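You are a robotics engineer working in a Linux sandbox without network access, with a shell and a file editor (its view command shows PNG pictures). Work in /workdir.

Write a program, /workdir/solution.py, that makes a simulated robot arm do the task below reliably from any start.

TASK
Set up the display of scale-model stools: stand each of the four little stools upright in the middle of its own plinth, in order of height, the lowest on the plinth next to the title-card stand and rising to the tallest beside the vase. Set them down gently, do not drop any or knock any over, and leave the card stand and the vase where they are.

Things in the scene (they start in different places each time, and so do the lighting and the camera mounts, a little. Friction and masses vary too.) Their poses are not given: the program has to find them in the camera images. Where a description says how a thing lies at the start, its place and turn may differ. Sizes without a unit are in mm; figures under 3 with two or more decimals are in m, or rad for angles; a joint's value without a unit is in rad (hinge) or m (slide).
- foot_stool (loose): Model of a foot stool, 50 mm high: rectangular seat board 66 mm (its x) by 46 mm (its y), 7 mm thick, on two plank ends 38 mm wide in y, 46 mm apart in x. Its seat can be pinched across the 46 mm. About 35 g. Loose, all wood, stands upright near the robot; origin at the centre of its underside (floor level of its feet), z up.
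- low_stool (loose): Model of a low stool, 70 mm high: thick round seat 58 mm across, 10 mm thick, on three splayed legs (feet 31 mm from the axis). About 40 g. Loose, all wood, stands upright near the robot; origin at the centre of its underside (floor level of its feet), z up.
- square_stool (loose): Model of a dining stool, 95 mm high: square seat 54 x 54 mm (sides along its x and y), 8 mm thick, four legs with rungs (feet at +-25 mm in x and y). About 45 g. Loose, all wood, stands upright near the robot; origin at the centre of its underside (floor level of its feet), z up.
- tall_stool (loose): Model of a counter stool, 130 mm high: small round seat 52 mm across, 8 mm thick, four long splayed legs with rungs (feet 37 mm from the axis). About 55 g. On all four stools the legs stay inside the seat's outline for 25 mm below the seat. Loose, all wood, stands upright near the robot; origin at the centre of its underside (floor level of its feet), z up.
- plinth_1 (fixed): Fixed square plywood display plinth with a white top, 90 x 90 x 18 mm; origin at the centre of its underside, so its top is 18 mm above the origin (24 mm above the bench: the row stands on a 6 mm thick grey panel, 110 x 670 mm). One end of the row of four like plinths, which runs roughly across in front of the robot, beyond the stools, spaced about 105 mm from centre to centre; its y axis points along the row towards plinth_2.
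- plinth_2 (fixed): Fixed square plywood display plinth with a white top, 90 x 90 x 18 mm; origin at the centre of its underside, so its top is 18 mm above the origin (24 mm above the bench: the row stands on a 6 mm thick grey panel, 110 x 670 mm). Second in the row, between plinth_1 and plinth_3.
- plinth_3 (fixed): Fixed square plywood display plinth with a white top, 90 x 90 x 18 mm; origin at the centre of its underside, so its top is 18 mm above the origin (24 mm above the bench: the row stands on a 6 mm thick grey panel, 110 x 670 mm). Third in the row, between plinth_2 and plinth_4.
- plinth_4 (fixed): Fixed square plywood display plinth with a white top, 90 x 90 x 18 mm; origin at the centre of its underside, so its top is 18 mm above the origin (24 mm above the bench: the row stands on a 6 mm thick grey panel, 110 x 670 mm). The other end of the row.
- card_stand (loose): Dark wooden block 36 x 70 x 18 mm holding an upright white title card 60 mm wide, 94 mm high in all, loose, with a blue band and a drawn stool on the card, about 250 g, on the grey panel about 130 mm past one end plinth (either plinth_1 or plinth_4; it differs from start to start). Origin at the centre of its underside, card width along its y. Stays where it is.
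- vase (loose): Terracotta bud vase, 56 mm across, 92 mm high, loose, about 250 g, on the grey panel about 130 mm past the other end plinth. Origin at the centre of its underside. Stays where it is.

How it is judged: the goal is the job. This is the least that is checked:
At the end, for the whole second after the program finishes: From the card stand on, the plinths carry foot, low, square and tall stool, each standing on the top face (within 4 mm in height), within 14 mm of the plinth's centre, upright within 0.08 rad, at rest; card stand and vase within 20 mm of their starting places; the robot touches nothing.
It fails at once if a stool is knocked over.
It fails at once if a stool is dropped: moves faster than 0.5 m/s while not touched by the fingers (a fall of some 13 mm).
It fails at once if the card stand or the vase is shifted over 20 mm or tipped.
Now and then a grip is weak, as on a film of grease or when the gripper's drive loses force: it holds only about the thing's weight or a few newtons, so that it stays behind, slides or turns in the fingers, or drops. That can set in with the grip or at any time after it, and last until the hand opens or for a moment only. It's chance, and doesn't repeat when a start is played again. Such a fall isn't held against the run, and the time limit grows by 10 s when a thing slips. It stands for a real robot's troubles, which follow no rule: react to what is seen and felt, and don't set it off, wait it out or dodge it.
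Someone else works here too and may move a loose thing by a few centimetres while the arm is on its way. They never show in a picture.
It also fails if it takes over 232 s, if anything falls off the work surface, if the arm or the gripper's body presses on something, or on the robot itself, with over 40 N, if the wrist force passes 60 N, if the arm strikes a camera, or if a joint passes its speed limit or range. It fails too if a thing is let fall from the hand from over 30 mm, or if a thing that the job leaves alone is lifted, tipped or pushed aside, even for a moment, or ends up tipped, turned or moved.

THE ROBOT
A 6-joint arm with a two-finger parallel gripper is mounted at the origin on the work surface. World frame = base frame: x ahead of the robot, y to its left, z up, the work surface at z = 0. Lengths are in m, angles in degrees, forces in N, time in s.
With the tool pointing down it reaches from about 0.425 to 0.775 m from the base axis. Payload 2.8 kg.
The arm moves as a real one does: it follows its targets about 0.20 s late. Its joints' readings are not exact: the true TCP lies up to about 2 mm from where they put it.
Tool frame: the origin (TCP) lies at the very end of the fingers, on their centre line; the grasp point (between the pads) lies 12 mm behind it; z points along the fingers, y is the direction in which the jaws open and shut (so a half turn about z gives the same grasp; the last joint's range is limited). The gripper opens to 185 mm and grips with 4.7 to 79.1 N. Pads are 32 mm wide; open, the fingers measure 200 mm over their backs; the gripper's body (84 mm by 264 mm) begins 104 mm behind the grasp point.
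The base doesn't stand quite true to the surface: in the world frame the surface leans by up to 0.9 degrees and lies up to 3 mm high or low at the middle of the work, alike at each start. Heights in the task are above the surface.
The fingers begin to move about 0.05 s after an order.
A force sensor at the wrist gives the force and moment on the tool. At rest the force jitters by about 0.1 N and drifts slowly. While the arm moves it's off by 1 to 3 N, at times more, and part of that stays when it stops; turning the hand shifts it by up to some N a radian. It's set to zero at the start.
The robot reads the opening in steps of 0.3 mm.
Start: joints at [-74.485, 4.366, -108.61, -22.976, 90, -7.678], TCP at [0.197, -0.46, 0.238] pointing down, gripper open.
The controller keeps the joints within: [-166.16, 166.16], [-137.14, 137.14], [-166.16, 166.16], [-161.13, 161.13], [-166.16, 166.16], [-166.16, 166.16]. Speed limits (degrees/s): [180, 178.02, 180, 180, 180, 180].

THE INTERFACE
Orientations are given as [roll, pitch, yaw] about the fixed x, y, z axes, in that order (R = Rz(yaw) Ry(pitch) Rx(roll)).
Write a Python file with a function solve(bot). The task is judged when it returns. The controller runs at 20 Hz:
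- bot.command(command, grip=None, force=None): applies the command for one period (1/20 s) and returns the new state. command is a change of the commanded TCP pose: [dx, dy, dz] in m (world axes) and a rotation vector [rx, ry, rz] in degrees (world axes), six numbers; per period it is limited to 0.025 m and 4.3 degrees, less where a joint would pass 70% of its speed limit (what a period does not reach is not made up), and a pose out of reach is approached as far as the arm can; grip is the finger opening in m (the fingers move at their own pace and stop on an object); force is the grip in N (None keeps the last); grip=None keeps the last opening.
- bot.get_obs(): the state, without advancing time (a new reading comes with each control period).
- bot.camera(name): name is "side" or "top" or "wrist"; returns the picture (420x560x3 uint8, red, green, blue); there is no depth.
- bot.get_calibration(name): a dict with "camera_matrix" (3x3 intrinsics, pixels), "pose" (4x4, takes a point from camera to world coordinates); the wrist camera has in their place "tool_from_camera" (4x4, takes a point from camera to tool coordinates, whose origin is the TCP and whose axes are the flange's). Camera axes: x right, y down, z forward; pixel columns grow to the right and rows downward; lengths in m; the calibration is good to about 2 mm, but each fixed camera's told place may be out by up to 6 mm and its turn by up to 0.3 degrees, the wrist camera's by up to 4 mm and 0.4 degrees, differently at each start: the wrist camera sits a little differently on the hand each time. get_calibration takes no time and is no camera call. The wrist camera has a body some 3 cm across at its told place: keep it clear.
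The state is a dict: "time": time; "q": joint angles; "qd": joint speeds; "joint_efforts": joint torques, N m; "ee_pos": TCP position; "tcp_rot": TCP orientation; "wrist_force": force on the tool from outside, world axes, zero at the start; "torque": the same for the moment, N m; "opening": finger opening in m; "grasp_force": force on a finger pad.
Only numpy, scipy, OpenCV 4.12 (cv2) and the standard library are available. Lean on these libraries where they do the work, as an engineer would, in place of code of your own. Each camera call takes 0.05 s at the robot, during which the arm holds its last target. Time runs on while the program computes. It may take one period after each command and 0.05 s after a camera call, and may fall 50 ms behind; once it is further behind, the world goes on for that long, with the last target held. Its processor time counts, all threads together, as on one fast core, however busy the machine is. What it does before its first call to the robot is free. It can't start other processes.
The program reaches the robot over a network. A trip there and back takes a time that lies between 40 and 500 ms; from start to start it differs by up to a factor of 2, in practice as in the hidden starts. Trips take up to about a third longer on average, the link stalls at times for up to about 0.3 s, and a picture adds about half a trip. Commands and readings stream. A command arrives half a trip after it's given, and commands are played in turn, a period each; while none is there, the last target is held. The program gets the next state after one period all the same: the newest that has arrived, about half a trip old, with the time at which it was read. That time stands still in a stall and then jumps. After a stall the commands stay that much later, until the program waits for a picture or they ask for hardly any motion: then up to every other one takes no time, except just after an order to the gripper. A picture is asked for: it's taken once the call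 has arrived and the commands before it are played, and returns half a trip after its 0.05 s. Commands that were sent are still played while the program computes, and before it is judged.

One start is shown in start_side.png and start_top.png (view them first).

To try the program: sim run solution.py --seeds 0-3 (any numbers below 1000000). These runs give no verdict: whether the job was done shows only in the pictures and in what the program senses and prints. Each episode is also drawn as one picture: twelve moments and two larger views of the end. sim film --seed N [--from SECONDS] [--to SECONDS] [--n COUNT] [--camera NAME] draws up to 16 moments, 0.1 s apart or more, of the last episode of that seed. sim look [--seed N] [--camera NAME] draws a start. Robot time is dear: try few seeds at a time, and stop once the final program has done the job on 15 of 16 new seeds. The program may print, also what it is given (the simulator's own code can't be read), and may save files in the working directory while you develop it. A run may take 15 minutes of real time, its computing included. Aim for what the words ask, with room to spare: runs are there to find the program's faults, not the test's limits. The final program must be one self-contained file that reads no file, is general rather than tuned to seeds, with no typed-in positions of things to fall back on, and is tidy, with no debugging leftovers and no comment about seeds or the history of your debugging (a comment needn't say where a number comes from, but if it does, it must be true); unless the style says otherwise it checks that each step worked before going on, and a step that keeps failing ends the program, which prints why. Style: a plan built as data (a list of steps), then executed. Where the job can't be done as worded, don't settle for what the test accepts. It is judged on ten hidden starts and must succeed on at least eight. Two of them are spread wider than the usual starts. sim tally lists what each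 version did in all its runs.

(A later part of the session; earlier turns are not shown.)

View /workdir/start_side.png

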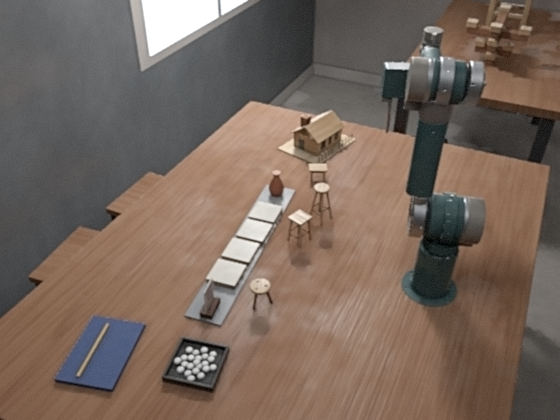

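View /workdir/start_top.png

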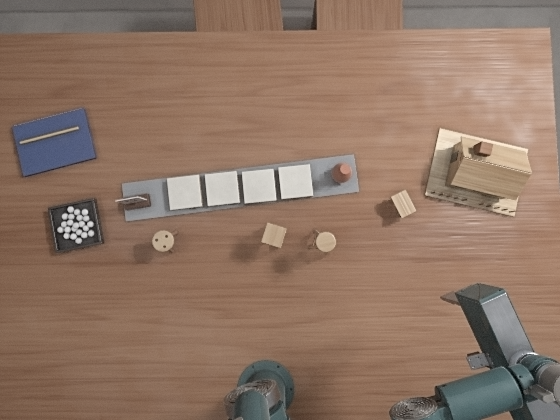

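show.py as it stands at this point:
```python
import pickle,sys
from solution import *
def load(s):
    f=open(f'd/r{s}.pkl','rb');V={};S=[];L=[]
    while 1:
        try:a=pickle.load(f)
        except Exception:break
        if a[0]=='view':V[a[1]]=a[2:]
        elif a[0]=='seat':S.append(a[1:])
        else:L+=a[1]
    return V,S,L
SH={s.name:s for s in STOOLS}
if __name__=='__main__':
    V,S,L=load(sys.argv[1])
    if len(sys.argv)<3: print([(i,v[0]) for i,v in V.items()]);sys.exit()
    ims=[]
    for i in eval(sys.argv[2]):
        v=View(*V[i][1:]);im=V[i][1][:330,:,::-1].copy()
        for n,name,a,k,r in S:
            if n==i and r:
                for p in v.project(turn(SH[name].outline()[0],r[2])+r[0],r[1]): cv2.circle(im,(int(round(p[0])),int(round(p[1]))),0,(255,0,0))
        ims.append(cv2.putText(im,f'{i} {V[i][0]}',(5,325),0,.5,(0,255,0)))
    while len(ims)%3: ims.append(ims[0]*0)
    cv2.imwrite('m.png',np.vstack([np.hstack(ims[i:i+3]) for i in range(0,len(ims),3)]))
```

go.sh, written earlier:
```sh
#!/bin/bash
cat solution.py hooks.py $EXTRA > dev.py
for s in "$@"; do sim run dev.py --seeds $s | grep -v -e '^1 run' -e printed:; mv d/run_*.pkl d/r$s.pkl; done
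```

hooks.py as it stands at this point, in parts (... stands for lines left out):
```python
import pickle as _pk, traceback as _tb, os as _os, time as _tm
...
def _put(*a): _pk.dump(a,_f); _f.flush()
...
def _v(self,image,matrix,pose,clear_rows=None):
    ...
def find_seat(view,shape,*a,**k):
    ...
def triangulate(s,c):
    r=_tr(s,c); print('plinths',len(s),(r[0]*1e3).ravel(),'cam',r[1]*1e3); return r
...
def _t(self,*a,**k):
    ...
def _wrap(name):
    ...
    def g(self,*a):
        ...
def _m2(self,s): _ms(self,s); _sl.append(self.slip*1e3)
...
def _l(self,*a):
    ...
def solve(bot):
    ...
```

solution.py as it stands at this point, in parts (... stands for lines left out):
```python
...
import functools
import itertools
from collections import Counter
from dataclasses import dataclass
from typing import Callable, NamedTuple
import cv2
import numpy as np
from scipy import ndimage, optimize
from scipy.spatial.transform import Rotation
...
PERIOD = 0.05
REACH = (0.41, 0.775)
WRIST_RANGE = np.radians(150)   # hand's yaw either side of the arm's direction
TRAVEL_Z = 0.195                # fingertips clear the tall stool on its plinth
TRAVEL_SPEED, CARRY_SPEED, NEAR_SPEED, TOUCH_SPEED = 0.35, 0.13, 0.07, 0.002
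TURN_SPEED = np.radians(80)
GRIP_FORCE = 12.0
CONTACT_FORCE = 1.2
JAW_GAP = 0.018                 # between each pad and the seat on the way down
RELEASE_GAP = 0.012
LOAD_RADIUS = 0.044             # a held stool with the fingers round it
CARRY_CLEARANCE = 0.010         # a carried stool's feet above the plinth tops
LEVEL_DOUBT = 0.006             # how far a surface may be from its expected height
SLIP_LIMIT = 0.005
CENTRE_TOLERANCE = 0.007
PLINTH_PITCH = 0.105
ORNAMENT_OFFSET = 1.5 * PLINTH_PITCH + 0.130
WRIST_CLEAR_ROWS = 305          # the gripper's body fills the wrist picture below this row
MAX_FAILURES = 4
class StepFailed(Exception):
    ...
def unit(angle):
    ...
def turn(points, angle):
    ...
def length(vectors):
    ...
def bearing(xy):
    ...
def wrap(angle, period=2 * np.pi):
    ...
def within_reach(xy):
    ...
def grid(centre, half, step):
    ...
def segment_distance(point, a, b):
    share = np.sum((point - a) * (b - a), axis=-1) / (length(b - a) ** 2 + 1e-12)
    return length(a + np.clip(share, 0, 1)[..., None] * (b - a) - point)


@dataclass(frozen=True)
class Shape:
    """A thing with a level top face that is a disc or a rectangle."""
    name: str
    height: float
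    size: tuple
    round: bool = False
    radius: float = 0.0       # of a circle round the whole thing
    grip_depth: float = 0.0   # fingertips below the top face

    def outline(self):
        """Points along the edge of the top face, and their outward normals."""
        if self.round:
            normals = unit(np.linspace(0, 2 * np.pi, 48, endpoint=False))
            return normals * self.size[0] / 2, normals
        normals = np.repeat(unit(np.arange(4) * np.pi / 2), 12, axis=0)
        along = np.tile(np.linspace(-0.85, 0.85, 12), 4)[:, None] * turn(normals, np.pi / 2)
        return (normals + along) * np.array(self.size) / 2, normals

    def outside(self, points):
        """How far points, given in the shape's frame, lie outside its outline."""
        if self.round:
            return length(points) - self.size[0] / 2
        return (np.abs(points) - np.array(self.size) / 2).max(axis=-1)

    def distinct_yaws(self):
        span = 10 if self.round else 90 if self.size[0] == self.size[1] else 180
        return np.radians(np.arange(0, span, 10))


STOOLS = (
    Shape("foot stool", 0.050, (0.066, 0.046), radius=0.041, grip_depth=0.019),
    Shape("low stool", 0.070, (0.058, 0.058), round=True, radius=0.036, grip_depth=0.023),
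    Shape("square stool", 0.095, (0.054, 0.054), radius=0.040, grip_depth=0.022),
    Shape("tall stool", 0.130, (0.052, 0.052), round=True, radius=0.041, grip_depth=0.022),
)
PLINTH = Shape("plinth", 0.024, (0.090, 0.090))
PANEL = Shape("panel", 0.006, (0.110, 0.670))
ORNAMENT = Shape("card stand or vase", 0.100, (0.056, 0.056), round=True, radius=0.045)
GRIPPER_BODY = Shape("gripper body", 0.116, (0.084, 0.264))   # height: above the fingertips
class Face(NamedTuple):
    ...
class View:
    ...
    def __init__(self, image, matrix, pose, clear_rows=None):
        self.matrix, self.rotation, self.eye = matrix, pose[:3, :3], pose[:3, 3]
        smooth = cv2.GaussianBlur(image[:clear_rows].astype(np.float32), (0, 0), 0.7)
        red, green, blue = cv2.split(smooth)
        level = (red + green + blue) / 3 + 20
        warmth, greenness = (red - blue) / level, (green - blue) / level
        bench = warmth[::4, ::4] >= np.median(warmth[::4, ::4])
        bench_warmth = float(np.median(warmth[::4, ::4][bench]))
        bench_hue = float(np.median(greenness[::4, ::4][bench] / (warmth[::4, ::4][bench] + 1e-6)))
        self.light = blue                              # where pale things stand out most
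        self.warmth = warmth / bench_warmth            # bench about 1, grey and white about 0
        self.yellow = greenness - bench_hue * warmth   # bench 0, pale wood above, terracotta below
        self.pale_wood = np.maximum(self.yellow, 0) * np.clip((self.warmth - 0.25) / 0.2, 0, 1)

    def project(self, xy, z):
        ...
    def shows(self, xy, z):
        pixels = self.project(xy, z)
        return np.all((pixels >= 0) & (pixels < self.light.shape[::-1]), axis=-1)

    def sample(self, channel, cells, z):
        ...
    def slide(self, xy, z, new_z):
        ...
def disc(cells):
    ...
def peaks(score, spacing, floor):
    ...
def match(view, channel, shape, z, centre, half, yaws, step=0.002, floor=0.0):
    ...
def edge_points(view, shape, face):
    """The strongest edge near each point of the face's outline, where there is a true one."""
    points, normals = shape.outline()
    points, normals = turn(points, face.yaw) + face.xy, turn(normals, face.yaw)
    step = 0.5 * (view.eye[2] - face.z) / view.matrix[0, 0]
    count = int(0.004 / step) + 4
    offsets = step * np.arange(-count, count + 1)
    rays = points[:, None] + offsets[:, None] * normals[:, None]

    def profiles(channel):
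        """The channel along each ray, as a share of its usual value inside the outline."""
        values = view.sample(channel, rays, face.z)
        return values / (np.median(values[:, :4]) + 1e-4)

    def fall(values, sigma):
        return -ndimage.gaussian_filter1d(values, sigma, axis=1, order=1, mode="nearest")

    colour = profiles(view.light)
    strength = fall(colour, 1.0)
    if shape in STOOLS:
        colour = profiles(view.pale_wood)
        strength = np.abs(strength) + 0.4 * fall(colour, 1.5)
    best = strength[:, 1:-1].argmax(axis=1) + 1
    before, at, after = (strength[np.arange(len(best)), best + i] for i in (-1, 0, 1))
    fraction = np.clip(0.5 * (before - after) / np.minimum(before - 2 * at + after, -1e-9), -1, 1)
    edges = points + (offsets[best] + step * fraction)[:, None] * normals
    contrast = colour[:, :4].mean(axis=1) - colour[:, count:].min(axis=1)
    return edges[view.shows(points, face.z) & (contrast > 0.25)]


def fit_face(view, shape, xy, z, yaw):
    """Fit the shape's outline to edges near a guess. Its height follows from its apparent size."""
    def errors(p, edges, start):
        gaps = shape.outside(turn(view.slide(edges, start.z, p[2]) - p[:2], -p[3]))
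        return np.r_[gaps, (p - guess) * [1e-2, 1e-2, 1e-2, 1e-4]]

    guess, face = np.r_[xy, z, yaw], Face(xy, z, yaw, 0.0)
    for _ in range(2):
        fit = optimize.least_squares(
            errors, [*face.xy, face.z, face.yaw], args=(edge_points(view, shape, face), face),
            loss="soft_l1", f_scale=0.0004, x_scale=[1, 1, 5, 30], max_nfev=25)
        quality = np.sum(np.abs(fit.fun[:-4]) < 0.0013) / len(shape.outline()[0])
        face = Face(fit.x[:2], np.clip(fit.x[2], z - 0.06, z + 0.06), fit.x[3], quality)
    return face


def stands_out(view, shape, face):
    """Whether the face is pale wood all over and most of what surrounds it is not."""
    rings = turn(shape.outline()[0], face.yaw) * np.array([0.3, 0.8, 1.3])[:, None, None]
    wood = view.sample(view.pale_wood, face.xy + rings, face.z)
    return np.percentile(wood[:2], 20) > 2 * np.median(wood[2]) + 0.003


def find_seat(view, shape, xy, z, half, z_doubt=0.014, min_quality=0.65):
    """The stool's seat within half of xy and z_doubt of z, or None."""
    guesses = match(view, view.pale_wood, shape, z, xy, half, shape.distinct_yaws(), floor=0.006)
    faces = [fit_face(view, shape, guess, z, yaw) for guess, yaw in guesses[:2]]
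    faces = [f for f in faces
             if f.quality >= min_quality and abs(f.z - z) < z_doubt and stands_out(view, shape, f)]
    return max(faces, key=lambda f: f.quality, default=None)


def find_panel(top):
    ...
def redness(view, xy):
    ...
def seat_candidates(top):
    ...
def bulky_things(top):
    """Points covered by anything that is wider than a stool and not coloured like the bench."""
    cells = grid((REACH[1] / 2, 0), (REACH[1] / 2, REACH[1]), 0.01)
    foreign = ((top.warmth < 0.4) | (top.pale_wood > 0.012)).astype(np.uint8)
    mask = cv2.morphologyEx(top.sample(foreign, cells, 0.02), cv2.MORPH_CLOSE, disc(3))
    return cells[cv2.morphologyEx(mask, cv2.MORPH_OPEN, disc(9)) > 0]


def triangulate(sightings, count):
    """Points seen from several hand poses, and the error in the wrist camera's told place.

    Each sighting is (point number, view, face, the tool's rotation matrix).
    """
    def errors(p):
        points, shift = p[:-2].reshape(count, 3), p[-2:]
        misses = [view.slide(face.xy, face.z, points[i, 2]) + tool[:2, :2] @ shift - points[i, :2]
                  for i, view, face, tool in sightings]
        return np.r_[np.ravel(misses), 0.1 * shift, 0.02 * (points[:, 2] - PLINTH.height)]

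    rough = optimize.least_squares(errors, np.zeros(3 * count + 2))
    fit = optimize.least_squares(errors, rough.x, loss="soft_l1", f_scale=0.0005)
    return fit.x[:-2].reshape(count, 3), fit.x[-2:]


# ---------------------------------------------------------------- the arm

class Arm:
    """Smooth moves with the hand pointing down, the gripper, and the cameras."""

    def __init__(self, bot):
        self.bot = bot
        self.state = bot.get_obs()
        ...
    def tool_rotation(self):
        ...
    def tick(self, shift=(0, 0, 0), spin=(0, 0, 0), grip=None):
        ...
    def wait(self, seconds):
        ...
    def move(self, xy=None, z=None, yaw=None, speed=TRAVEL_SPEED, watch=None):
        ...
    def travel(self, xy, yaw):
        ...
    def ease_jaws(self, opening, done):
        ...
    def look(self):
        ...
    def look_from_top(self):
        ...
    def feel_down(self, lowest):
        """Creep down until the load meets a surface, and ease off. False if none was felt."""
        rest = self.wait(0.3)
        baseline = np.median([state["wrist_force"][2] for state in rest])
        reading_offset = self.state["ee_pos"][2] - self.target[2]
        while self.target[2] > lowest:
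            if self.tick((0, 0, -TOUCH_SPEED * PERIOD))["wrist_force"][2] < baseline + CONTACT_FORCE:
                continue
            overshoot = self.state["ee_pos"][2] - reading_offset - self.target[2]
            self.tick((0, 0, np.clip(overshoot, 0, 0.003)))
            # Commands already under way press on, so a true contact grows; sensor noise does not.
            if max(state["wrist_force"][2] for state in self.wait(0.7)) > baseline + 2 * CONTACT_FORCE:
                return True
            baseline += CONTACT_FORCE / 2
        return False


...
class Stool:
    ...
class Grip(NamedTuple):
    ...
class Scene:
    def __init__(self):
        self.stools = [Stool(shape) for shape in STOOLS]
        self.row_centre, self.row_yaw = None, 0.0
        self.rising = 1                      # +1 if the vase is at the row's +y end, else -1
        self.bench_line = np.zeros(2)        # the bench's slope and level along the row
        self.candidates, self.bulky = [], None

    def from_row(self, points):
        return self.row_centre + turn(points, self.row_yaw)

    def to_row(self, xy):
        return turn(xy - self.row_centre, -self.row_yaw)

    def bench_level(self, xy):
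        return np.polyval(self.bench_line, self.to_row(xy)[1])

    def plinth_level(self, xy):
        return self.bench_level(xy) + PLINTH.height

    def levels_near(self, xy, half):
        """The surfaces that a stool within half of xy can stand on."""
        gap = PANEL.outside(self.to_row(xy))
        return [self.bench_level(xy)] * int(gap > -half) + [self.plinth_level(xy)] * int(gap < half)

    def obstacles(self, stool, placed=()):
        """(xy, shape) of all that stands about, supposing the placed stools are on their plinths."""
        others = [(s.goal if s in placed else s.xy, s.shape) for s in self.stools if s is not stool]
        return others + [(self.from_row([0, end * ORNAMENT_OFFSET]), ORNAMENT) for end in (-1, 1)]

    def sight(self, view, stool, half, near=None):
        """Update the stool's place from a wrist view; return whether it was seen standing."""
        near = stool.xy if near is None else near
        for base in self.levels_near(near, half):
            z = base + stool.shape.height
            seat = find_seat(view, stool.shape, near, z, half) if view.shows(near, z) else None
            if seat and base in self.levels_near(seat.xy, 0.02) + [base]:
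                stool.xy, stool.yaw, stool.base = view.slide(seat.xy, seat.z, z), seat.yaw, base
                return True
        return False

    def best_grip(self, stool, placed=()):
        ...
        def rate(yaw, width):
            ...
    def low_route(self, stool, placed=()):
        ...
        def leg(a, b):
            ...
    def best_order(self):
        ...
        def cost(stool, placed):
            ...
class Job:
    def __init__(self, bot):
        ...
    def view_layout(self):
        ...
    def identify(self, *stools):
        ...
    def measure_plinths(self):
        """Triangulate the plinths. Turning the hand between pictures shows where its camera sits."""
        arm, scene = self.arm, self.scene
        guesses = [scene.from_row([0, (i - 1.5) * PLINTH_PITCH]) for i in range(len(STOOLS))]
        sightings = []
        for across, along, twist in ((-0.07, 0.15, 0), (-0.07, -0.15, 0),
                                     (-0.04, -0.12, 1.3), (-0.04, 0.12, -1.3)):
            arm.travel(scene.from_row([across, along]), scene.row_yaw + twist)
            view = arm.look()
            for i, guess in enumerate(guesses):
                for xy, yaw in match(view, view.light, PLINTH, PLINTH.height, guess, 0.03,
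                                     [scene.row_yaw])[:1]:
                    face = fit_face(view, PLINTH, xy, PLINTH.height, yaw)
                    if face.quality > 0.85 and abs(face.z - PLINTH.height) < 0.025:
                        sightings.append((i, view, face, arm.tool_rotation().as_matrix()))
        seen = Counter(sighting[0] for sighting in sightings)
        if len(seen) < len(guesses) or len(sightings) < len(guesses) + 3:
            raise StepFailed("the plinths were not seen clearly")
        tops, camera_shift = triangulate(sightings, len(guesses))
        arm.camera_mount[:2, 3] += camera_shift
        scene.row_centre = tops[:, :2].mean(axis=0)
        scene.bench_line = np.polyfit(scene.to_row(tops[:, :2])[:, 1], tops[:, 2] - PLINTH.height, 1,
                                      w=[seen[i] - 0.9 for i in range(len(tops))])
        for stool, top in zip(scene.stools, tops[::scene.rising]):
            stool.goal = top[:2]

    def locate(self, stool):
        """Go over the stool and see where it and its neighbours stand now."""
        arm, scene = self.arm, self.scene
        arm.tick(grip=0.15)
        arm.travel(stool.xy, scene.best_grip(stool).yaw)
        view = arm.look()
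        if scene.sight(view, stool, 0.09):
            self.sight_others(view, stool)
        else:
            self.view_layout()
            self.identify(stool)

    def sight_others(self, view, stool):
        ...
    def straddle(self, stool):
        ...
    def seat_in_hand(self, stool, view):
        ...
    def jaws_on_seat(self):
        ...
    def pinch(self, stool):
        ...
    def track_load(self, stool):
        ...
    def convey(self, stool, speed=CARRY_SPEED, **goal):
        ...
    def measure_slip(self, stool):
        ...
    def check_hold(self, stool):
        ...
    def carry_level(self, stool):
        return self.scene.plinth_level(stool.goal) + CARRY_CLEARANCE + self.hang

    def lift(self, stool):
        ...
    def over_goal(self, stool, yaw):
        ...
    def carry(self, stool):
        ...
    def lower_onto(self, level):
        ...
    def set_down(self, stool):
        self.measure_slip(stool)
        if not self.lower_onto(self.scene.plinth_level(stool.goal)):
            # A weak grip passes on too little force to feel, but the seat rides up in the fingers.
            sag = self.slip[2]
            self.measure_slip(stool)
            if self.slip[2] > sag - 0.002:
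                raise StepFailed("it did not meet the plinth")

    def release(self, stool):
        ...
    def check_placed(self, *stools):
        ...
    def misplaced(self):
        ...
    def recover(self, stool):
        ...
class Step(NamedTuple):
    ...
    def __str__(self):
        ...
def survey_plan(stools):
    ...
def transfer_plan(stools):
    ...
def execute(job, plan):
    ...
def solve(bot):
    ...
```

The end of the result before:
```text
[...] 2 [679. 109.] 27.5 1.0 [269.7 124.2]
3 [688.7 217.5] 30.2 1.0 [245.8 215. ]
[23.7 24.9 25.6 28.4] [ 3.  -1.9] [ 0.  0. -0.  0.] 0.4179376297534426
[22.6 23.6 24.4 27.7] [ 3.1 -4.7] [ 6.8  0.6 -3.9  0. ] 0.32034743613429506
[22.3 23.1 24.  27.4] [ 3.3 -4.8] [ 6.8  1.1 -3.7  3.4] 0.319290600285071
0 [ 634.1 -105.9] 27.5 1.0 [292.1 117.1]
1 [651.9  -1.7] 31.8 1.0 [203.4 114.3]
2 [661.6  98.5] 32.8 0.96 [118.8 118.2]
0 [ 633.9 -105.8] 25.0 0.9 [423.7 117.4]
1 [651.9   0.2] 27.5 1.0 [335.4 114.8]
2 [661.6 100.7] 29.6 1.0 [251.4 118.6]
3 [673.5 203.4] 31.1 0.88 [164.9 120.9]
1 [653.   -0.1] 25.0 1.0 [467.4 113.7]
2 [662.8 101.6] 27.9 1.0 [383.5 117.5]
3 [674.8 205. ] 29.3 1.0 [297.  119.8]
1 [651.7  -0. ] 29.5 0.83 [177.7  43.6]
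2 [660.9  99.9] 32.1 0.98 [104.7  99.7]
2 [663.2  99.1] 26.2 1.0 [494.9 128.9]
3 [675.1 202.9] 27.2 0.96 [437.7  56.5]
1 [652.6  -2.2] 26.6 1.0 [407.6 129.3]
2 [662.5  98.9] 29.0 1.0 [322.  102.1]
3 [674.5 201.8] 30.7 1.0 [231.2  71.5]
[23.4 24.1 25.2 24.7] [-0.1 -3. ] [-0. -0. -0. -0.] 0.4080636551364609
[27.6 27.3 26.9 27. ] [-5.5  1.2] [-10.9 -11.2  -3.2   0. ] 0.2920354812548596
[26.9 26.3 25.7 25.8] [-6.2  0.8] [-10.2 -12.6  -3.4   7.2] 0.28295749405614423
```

```bash
cd /workdir; cat > z.py <<'E'
from show import *
ims=[]
for sd,idx in eval(sys.argv[1]):
  V,S,L=load(sd)
  for i in idx:
    v=View(*V[i][1:]); c=[x for x in S if x[0]==i and x[1][:4] in V[i][0]] or [x for x in S if x[0]==i]
    n,name,a,k,r=([x for x in c if x[4]] or c)[-1]; sh=SH[name]
    g=match(v,v.pale_wood,sh,a[1],a[0],a[2],sh.distinct_yaws())[0]; f=fit_face(v,sh,g[0],a[1],g[1])
    u=np.round(v.project(f.xy,f.z)).astype(int)-70
    M=np.array([[3,0,-3*u[0]],[0,3,-3*u[1]]],float)
    im=cv2.warpAffine(V[i][1][...,::-1],M,(420,420),flags=cv2.INTER_CUBIC)
    for p in v.project(edge_points(v,sh,f),f.z): cv2.circle(im,tuple(np.round((p-u)*3).astype(int).tolist()),2,(0,0,255),-1)
    for p in v.project(turn(sh.outline()[0],f.yaw)+f.xy,f.z): cv2.circle(im,tuple(np.round((p-u)*3).astype(int).tolist()),1,(255,0,0),-1)
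    ims.append(cv2.putText(im,f'{sd}/{i} {V[i][0]} q{f.quality:.2f} dz{(f.z-a[1])*1e3:.1f} {int(stands_out(v,sh,f))}',(3,15),0,.5,(0,255,0)))
while len(ims)%4: ims.append(ims[0]*0)
cv2.imwrite('m.png',np.vstack([np.hstack(ims[i:i+4]) for i in range(0,len(ims),4)]))
E
python3 z.py "[(1,[12,15,20,23,24,25,28,30])]"
```

View /workdir/m.png

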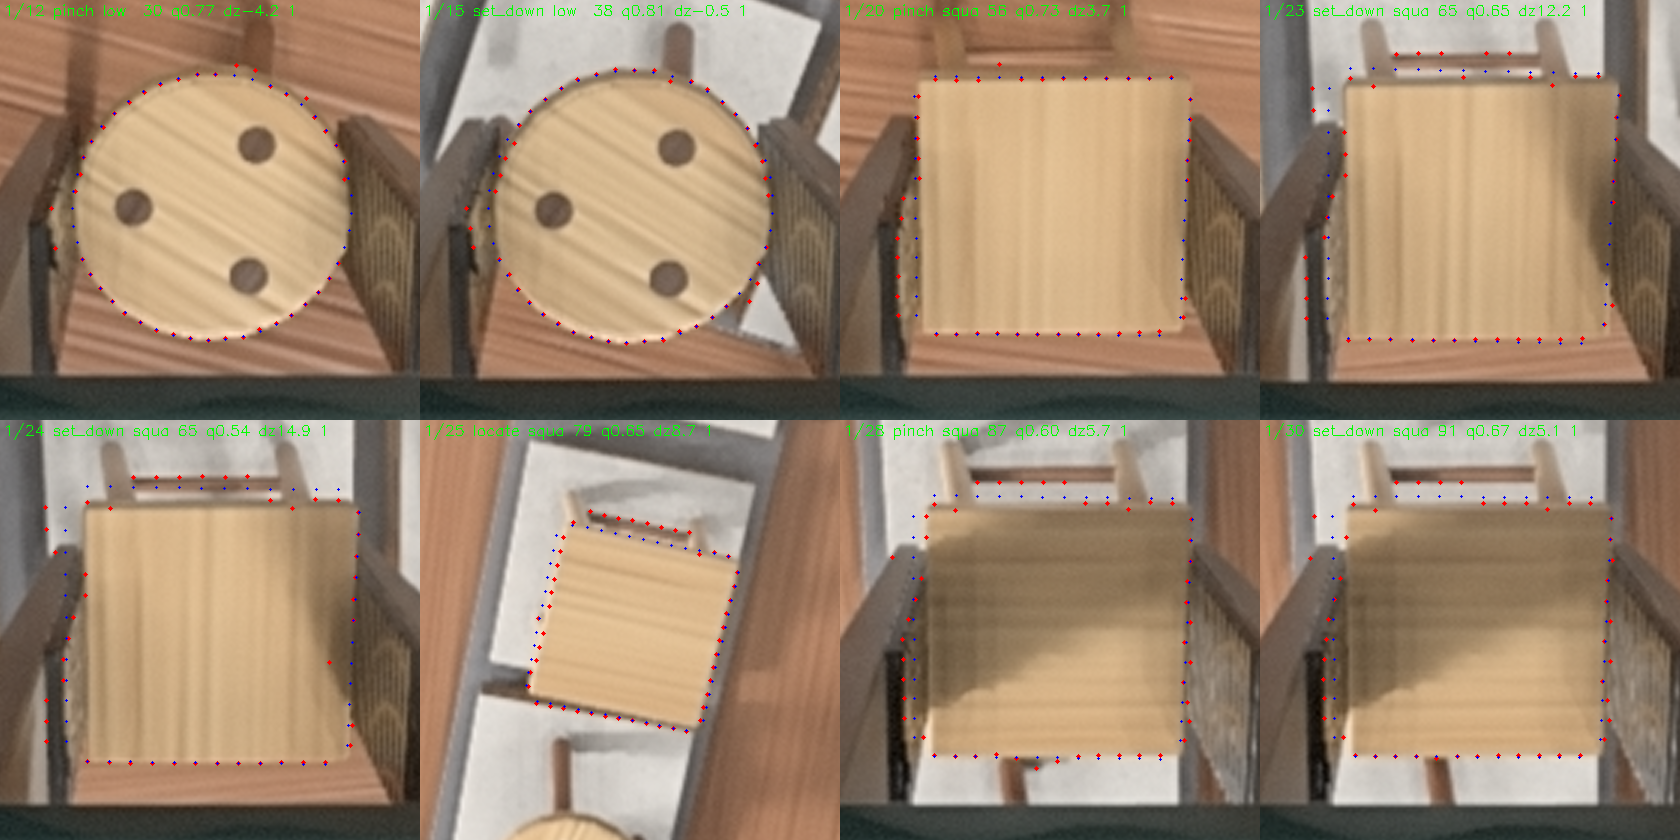

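```bash
cd /workdir; cat > ed.py <<'E'
s=open('solution.py').read()
def rep(a,b):
    global s
    assert s.count(a)==1,(s.count(a),a)
    s=s.replace(a,b)
def between(a,b,new):
    global s
    i=s.index(a);j=s.index(b,i); s=s[:i]+new+s[j:]
def save(): open('solution.py','w').write(s)
E
python3 - <<'E'
from ed import *
rep("self.light = blue                              # where pale things stand out most\n","self.red, self.blue = red, blue\n")
rep("self.light.shape","self.red.shape")
rep("match(view, view.light, PLINTH","match(view, view.blue, PLINTH")
rep('"""The strongest edge near each point of the face\'s outline, where there is a true one."""','"""The first clear edge met going outward through each point of the face\'s outline."""')
between("    def profiles(channel)","def fit_face",'''    def profiles(channel):
        """The channel along each ray, as a share of its value at the inner end."""
        values = view.sample(channel, rays, face.z)
        return values / (values[:, :4].mean(axis=1, keepdims=True) + 10)

    strength = np.hypot(*(ndimage.gaussian_filter1d(profiles(channel), 1, order=1, mode="nearest")
                          for channel in (view.red, view.blue)))
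    before, at, after = strength[:, :-2], strength[:, 1:-1], strength[:, 2:]
    threshold = np.clip(0.6 * at.max(axis=1, keepdims=True), 0.015, 0.045)
    crests = (at >= before) & (at > after) & (at > threshold)
    first = np.arange(len(points)), crests.argmax(axis=1)
    fraction = 0.5 * (before - after)[first] / np.minimum((before - 2 * at + after)[first], -1e-9)
    edges = points + (offsets[first[1] + 1] + step * fraction)[:, None] * normals
    return edges[view.shows(points, face.z) & crests.any(axis=1)]


''')
rep('''loss="soft_l1", f_scale=0.0004, x_scale=[1, 1, 5, 30]''','''loss="cauchy", f_scale=0.0006, x_scale=[1, 1, 5, 30]''')
between("def triangulate","# ------",'''def triangulate(sightings, count):
    """The plinths' centres, their common level, and the error in the wrist camera's told place.

    Each sighting is (plinth number, view, face, the tool's rotation matrix).
    """
    def unpack(p):
        return p[3:].reshape(count, 2), p[2], p[:2]

    def errors(p):
        centres, level, shift = unpack(p)
        misses = [view.slide(face.xy, face.z, level) + tool[:2, :2] @ shift - centres[i]
                  for i, view, face, tool in sightings]
        return np.r_[np.ravel(misses), 0.1 * shift, 0.02 * (level - PLINTH.height)]

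    rough = optimize.least_squares(errors, np.zeros(2 * count + 3))
    return unpack(optimize.least_squares(errors, rough.x, loss="soft_l1", f_scale=0.0005).x)


''')
rep("        self.bench_line = np.zeros(2)        # the bench's slope and level along the row\n","        self.plinth_level = PLINTH.height\n")
between("    def bench_level","    def obstacles",'''    def levels_near(self, xy, half):
        """The surfaces, lowest first, that a stool within half of xy can stand on."""
        gap = PANEL.outside(self.to_row(xy))
        levels = ((self.plinth_level - PLINTH.height, gap >= -half), (self.plinth_level, gap < half))
        return [level for level, possible in levels if possible]

''')
rep("self.levels_near(seat.xy, 0.02) + [base]:","self.levels_near(seat.xy, 0.03):")
between("        tops, camera_shift =","    def locate",'''        centres, scene.plinth_level, camera_shift = triangulate(sightings, len(guesses))
        arm.camera_mount[:2, 3] += camera_shift
        for stool, centre in zip(scene.stools, centres[::scene.rising]):
            stool.goal = centre

''')
rep("self.scene.plinth_level(stool.goal) + CARRY","self.scene.plinth_level + CARRY")
rep("self.lower_onto(self.scene.plinth_level(stool.goal))","self.lower_onto(self.scene.plinth_level)")
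rep("LEVEL_DOUBT = 0.006 ","LEVEL_DOUBT = 0.010 ")
rep("z_doubt=0.014","z_doubt=0.016")
between("        while self.target[2] > lowest:","# ------",'''        # The last second is spent waiting for the arm and its readings to catch up.
        for _ in range(round(((self.target[2] - lowest) / TOUCH_SPEED + 1.0) / PERIOD)):
            step = TOUCH_SPEED * PERIOD if self.target[2] > lowest else 0.0
            if self.tick((0, 0, -step))["wrist_force"][2] < baseline + CONTACT_FORCE:
                continue
            overshoot = self.state["ee_pos"][2] - reading_offset - self.target[2]
            self.tick((0, 0, np.clip(overshoot, 0, 0.003)))
            # Commands already under way press on, so a true contact grows; sensor noise does not.
            forces = [state["wrist_force"][2] for state in self.wait(0.7)]
            if max(forces) > baseline + 2 * CONTACT_FORCE:
                return True
            baseline += CONTACT_FORCE / 2
        return False


''')
save()
E
sed -i "s/print('plinths',len(s),(r\[0\]\*1e3).ravel(),'cam',r\[1\]\*1e3)/print('plinths',len(s),'z %.1f'%(r[1]*1e3),'cam',r[2]*1e3)/" hooks.py
sed -i '/^# bundle/,$d' t.py; python3 t.py;python3 z.py "[(1,[12,15,20,23,24,25,28,30])]"
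```

View /workdir/m.png

```text
1 identify foot 0 foot 50 (array([ 367.9, -338. ]), 57.6, 1.0) (array([ 366.9, -337.9]), 52.6, 1.0)
2 identify foot 0 squa 95 (array([ 530.2, -111.5]), 101.7, 1.0) (array([ 528.7, -111.8]), 96.1, 1.0)
3 identify foot 0 low  70 (array([518. , 152.8]), 71.6, 1.0) (array([516.9, 152. ]), 65.7, 0.98)
4 identify foot 0 tall 130 (array([363.9, 320.4]), 130.1, 0.98) (array([363.1, 318.7]), 125.1, 0.96)
9 locate low  22 low  73 (array([520.2, 149.5]), 71.5, 1.0) (array([518.9, 148.7]), 65.3, 0.98)
10 straddle low  25 low  73 (array([519.4, 149.3]), 69.6, 1.0) (array([518.1, 148.8]), 65.8, 0.92)
11 straddle low  25 low  73 (array([519.8, 149.4]), 71.1, 0.98) (array([518.2, 148.7]), 67.6, 0.96)
12 pinch low  30 low  73 (array([521. , 149.4]), 73.7, 0.94) (array([518.5, 148. ]), 68.0, 0.98)
13 lift low  32 low  105 (array([520.1, 149. ]), 103.2, 0.94) (array([518.4, 148. ]), 99.3, 0.98)
14 carry low  34 low  105 (array([565.2,  25.9]), 104.2, 0.94) (array([563.1,  24.7]), 99.3, 0.92)
15 set_down low  38 low  105 (array([668. ,   1.8]), 105.1, 0.94) (array([665.4,   0.5]), 99.3, 0.9)
16 check_placed low  48 low  94 (array([668.4,   1.4]), 93.4, 1.0) (array([666.7,   0.4]), 90.2, 0.83)
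17 locate squa 49 squa 93 (array([ 530.1, -115.4]), 100.1, 1.0) (array([ 529.1, -115.8]), 96.0, 1.0)
17 locate squa 49 low  94 (array([667.5,   1.2]), 95.6, 0.88) (array([667.9,   1.4]), 93.6, 0.77)
18 straddle squa 52 squa 93 (array([ 529.2, -115.4]), 96.3, 1.0) (array([ 528.3, -115.8]), 93.7, 1.0)
19 straddle squa 52 squa 93 (array([ 529.7, -115.5]), 97.7, 1.0) (array([ 528.3, -115.9]), 94.8, 1.0)
20 pinch squa 56 squa 94 (array([ 530.8, -115.3]), 100.6, 0.83) (array([ 528.6, -116.8]), 95.0, 0.98)
21 lift squa 58 squa 132 (array([ 530.4, -115.4]), 138.4, 0.81) (array([ 528.6, -116.8]), 133.4, 0.98)
22 carry squa 60 squa 132 (array([573.3,  99.7]), 136.8, 0.79) (array([571.7,  99.2]), 133.0, 0.9)
22 carry squa 60 low  70 None (array([670.2,  -2.1]), 85.1, 0.81)
22 carry squa 60 low  94 (array([668.8,   2.6]), 93.0, 0.98) (array([670.2,  -2.1]), 85.2, 0.81)
23 set_down squa 65 squa 132 (array([676.8, 106.7]), 139.8, 0.85) (array([673.7, 105.5]), 133.2, 0.81)
23 set_down squa 65 low  94 (array([669.3,   3.3]), 93.9, 0.98) (array([666.5,  -1. ]), 88.2, 0.85)
24 set_down squa 65 squa 117 (array([677.4, 106.4]), 124.4, 0.83) (array([674.4, 105.2]), 118.0, 0.81)
24 set_down squa 65 low  94 (array([668.9,   2.8]), 93.9, 1.0) (array([665.9,  -1.6]), 87.9, 0.92)
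25 locate squa 79 squa 121 (array([676.4, 106.5]), 129.5, 0.94) (array([678.1, 103.4]), 114.5, 0.77)
26 straddle squa 83 squa 121 (array([676.9, 104.6]), 118.1, 1.0) (array([677. , 104.9]), 117.3, 0.92)
27 straddle squa 83 squa 121 (array([677. , 105.1]), 119.7, 1.0) (array([676.7, 105.3]), 119.4, 0.94)
28 pinch squa 87 squa 122 (array([677. , 105.7]), 122.0, 0.88) (array([677.2, 104.1]), 117.5, 0.94)
29 lift squa 89 squa 132 (array([676.7, 105.8]), 131.8, 0.88) (array([677.1, 104.7]), 128.3, 0.96)
30 set_down squa 91 squa 132 (array([675.5, 105.6]), 131.5, 0.9) (array([675.7, 104.7]), 128.8, 0.98)
31 check_placed squa 101 squa 121 (array([676.7, 104.6]), 119.0, 1.0) (array([676.9, 104.8]), 118.0, 0.96)
32 locate foot 102 foot 43 None (array([ 365.9, -343.6]), 54.0, 1.0)
34 identify foot 108 foot 43 None (array([ 367. , -341.6]), 53.4, 1.0)
35 locate foot 111 foot 43 None (array([ 365.3, -342.8]), 54.3, 1.0)
37 identify foot 116 foot 43 None (array([ 366.9, -341.4]), 53.2, 1.0)
38 locate foot 120 foot 43 None (array([ 365.6, -343.2]), 54.3, 1.0)
40 identify foot 124 foot 43 None (array([ 366.7, -341.3]), 53.3, 1.0)
41 locate foot 128 foot 43 None (array([ 365.3, -343.6]), 53.1, 1.0)
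43 identify foot 132 foot 43 None (array([ 367.4, -341.3]), 53.0, 1.0)
44 identify foot 132 foot 40 (array([ 562.6, -503.8]), 45.8, 0.9) None
foot stool (array([436.2,   8.1]), 55.1, 1.0)
foot stool (array([435.4,   8.2]), 53.9, 1.0)
foot stool (array([435.7,   8. ]), 55.2, 1.0)
foot stool (array([435.6,   7.1]), 55.7, 0.9)
foot stool (array([435.5,   7.1]), 61.7, 0.88)
low stool (array([ 398.3, -360.5]), 66.0, 1.0)
low stool (array([ 397.2, -359.8]), 66.6, 1.0)
low stool (array([ 397.5, -360.4]), 69.1, 0.98)
low stool (array([ 396.7, -361.4]), 69.1, 0.88)
low stool (array([ 396.7, -361.3]), 74.8, 0.83)
square stool (array([450.4, 217.4]), 97.1, 1.0)
square stool (array([449.6, 215.9]), 95.4, 0.9)
square stool (array([450.5, 215.9]), 97.4, 1.0)
square stool (array([450.6, 215.4]), 97.2, 0.98)
square stool (array([450.6, 215.2]), 103.1, 0.94)
tall stool (array([541.7,  99.2]), 123.7, 1.0)
tall stool (array([540.4,  99.4]), 123.1, 0.81)
tall stool (array([539.1,  99.4]), 120.5, 0.81)
tall stool (array([539.8,  97.9]), 122.3, 0.83)
tall stool (array([539.8,  97.9]), 128.2, 0.81)
```

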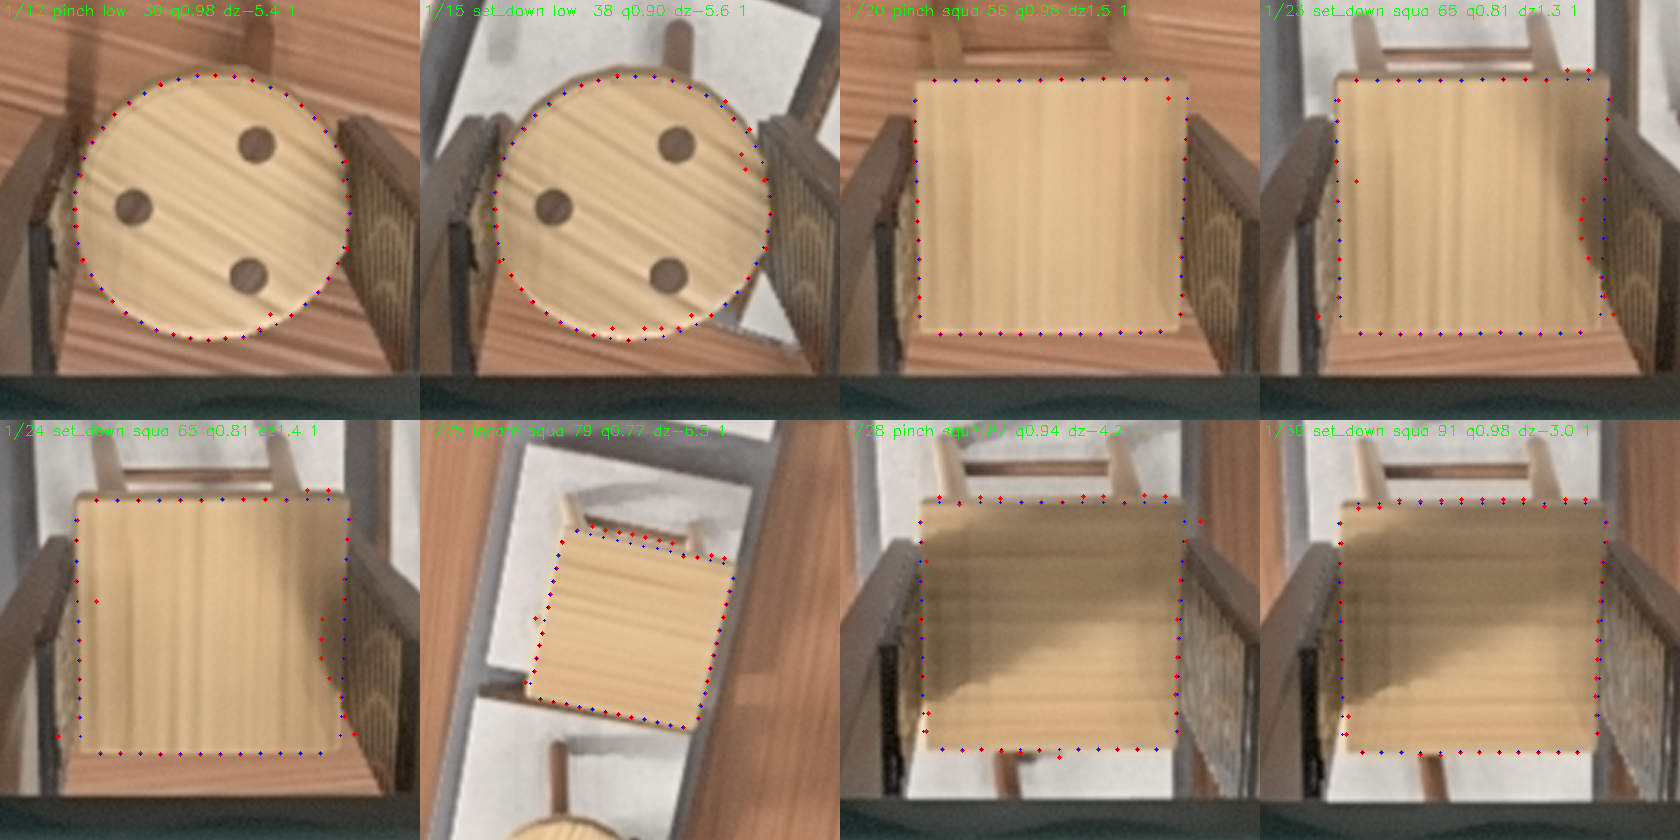

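```bash
cd /workdir; python3 - <<'E'
from ed import *
rep("    grip_depth: float = 0.0   # fingertips below the top face\n","    grip_depth: float = 0.0   # fingertips below the top face\n    bevel: float = 0.0        # the visible edge lies this far inside the outline\n")
rep('Shape("low stool", 0.070, (0.058, 0.058), round=True, radius=0.036, grip_depth=0.023)','Shape("low stool", 0.070, (0.058, 0.058), True, radius=0.036, grip_depth=0.022, bevel=0.0007)')
rep('Shape("tall stool", 0.130, (0.052, 0.052), round=True, radius=0.041, grip_depth=0.022)','Shape("tall stool", 0.130, (0.052, 0.052), True, radius=0.041, grip_depth=0.021, bevel=0.0007)')
rep("radius=0.040, grip_depth=0.022","radius=0.040, grip_depth=0.021")
rep("grip_depth=0.019","grip_depth=0.017")
rep("+ step * fraction)[:, None]","+ step * fraction + shape.bevel)[:, None]")
rep("self.levels_near(seat.xy, 0.03):","self.levels_near(seat.xy, 0.0):")
rep("return max(faces, key=lambda f: f.quality, default=None)","return min(faces, key=lambda f: length(f.xy - xy) - 0.05 * f.quality, default=None)")
save()
E
./go.sh 1 4 5 8
```

```text
seed 1: stopped at 252.01 s: out of time (252.01 s, 0.87 s of it while the program computed)
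  peaks (forces smoothed over 0.04 s; joint_speed as a share of its limit): {'wrist_N': 7.9, 'joint_speed': 0.51}
    plinths 11 z 25.3 cam [1.7 2.6]
      set_down low  38 felt True dz -2.5 gripped [  0.3   0.2 -22.7] slips [-0.2  0.   0.4] [-0.1  0.   0.2] [-0.3  0.   0.6]
      set_down squa 66 felt False dz -10.0 gripped [ -0.4   0.3 -19.1] slips [0. 0. 0.] [-0.2  0.2  0.7] [-0.1  0.3  0.6]
      set_down foot 103 felt True dz -2.2 gripped [  0.3  -0.  -16.8] slips [ 2.2  0.2 -8.8] [-0.4  0.   0.7] [-0.6  0.6  1.2] [-0.5  0.6  1.1]
      set_down tall 133 felt True dz -4.3 gripped [  0.9   0.5 -21.8] slips [-0.5  0.3  2.6] [-1.   0.5  4. ] [-0.7  0.   2.5]
      set_down tall 161 felt False dz -10.1 gripped [ -1.7   0.7 -13.8] slips [ 0.4 -0.3 -2.7] [ 0.2 -0.1 -1.7]
      set_down low  191 felt True dz -0.0 gripped [  0.6  -0.2 -21.2] slips [  1.5  -0.1 -10.8] [ 0.1 -0.  -0.3] [-0.1 -0.2 -0.4]
    201.7 s: check_placed(low stool) failed: it is not seen standing on its plinth
      set_down low  212 felt True dz -0.0 gripped [  1.   -0.2 -21.3] slips [-0.  -0.1 -0.1] [-0.1 -0.2 -0. ]
      set_down low  239 felt True dz 0.1 gripped [  0.9  -0.2 -20.9] slips [-0.1 -0.3 -0.1] [ 0.  -0.2 -0.3]
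seed 1 drawn, picture: /workdir/pics/film_16_1.png
seed 4: ran (180.61 s, 1.3 s of it while the program computed)
  peaks (forces smoothed over 0.04 s; joint_speed as a share of its limit): {'wrist_N': 9.28, 'joint_speed': 0.5}
    plinths 10 z 22.2 cam [0.2 0.1]
      set_down low  36 felt True dz -2.9 gripped [  0.1   1.  -21.5] slips [0.  0.1 0. ] [ 0.3  0.2 -0.4] [ 0.2  0.1 -0.6]
      set_down tall 62 felt True dz -2.0 gripped [ -1.3   0.7 -15.3] slips [ 0.3 -0.1 -0.9] [ 0.3 -0.  -0. ] [-0.2  0.1  1.2]
    73.3 s: check_placed(tall stool) failed: it is not seen standing on its plinth
      set_down tall 83 felt True dz -0.1 gripped [ -2.9   0.9 -12.7] slips [ 0.  -0.   0.1] [ 0.  0. -0.]
      set_down foot 111 felt True dz -0.3 gripped [-2.   2.2 -6.2] slips [ 0.  0. -0.] [ 0.8 -1.7 -2.6] [-1.6 -1.9  2.3]
    137.6 s: carry(square stool) failed: the seat is not seen level in the fingers
      recover squa 138 felt True dz -3.6 gripped [  0.4   0.5 -23.8] slips [-0.8  0.7  1.9]
      set_down squa 163 felt True dz -1.4 gripped [  0.7  -0.3 -24.7] slips [-0.3  0.1  0.6] [-0.1  0.   0.1] [-1.7  1.6  7.3]
    Done; off centre by 0.9 mm (foot stool), 1.2 mm (low stool), 1.0 mm (square stool), 2.8 mm (tall stool)
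seed 4 drawn, picture: /workdir/pics/film_17_4.png
seed 5: ran (194.38 s, 1.18 s of it while the program computed)
  peaks (forces smoothed over 0.04 s; joint_speed as a share of its limit): {'wrist_N': 8.71, 'joint_speed': 0.5}
    plinths 10 z 24.9 cam [-2.8 -2.1]
      set_down tall 37 felt True dz -2.3 gripped [ -1.5  -0.2 -14.1] slips [ 0.  -0.  -0.2] [-0.1 -0.   0.4] [ 0.2 -0.  -0.2]
      set_down foot 68 felt False dz -10.0 gripped [ -0.2  -0.2 -12.3] slips [-1.   0.2  2. ] [-1.2  0.2  2.3] [ 0.  -0.  -0.1]
    82.5 s: set_down(foot stool) failed: it did not meet the plinth
      recover foot 82 felt False dz -10.0 gripped [ -0.2  -0.2 -12.3] slips [-0.7 -0.2  1.5]
      set_down foot 98 felt True dz 0.0 gripped [ -0.4  -0.5 -11.6] slips [ 0.1 -0.1 -0.2] [ 0.  -0.1 -0.2]
      set_down low  126 felt True dz -1.8 gripped [ -1.4  -0.  -19.5] slips [-0.1  0.1  0.3] [ 0.2  0.  -0.1] [ 0.3 -0.1 -0.7]
    146.4 s: straddle(square stool) failed: the seat is not in line with the fingers
    153.2 s: straddle(square stool) failed: the seat is not in line with the fingers
    160.0 s: straddle(square stool) failed: the seat is not in line with the fingers
    177.9 s: carry(square stool) failed: it is slipping in the fingers
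      recover squa 178 felt True dz 1.3 gripped [ -1.5  -0.3 -14.9] slips [ 0.4 -0.1 -2. ] [ 2.8  0.5 -6.3]
    191.4 s: straddle(square stool) failed: the seat is not in line with the fingers
    Giving up: straddle(square stool) failed 4 times: the seat is not in line with the fingers
seed 5 drawn, picture: /workdir/pics/film_18_5.png
seed 8: ran (119.95 s, 0.82 s of it while the program computed)
  peaks (forces smoothed over 0.04 s; joint_speed as a share of its limit): {'wrist_N': 7.52, 'joint_speed': 0.51}; upsets: ['foot_stool was moved 16 mm at 24.4 s']
    plinths 10 z 26.6 cam [ 1.9 -0.1]
      set_down low  34 felt True dz -2.0 gripped [  0.3  -0.4 -21.8] slips [ 0.1 -0.  -0.2] [-0.3  0.   0.5] [ 1.5 -0.8 -2.1]
    45.2 s: check_placed(low stool) failed: it is not seen standing on its plinth
      set_down low  62 felt True dz -0.2 gripped [ -0.9  -0.2 -16.4] slips [-0.  -0.  -0.2] [-0.1 -0.4 -1.2]
    72.0 s: check_placed(low stool) failed: it is not seen standing on its plinth
      set_down low  88 felt True dz -0.3 gripped [ -1.   -0.5 -18.5] slips [-0.1 -0.1  0.6] [0.4 0.7 2.8]
    98.2 s: check_placed(low stool) failed: it is not seen standing on its plinth
      set_down low  107 felt True dz -0.4 gripped [ -1.2  -0.5 -17.6] slips [ 0.1 -0.1 -0.4] [ 0.1  0.  -0.3]
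    117.5 s: check_placed(low stool) failed: it is not seen standing on its plinth
    Giving up: check_placed(low stool) failed 4 times: it is not seen standing on its plinth
seed 8 drawn, picture: /workdir/pics/film_19_8.png
```

```bash
cd /workdir; cat > f.py <<'E'
from show import *
out=[]
for sd in sys.argv[1:]:
    V,S,L=load(sd);bad=[]
    for i,v in V.items():
        c=[x for x in S if x[0]==i and x[1][:4] in v[0] and 'identify' not in v[0]]
        if c and not any(x[4] and x[4][3]>.62 for x in c): bad.append(i)
    out.append((int(sd),bad[:7]))
print(out)
E
python3 f.py 1 4 5 8; python3 z.py "$(python3 f.py 1 4 5 8)"
```

View /workdir/m.png

```text
[(1, [58]), (4, [24, 45]), (5, [41, 44, 47, 51, 52, 53, 56]), (8, [16, 17, 22, 25, 34, 41])]
```

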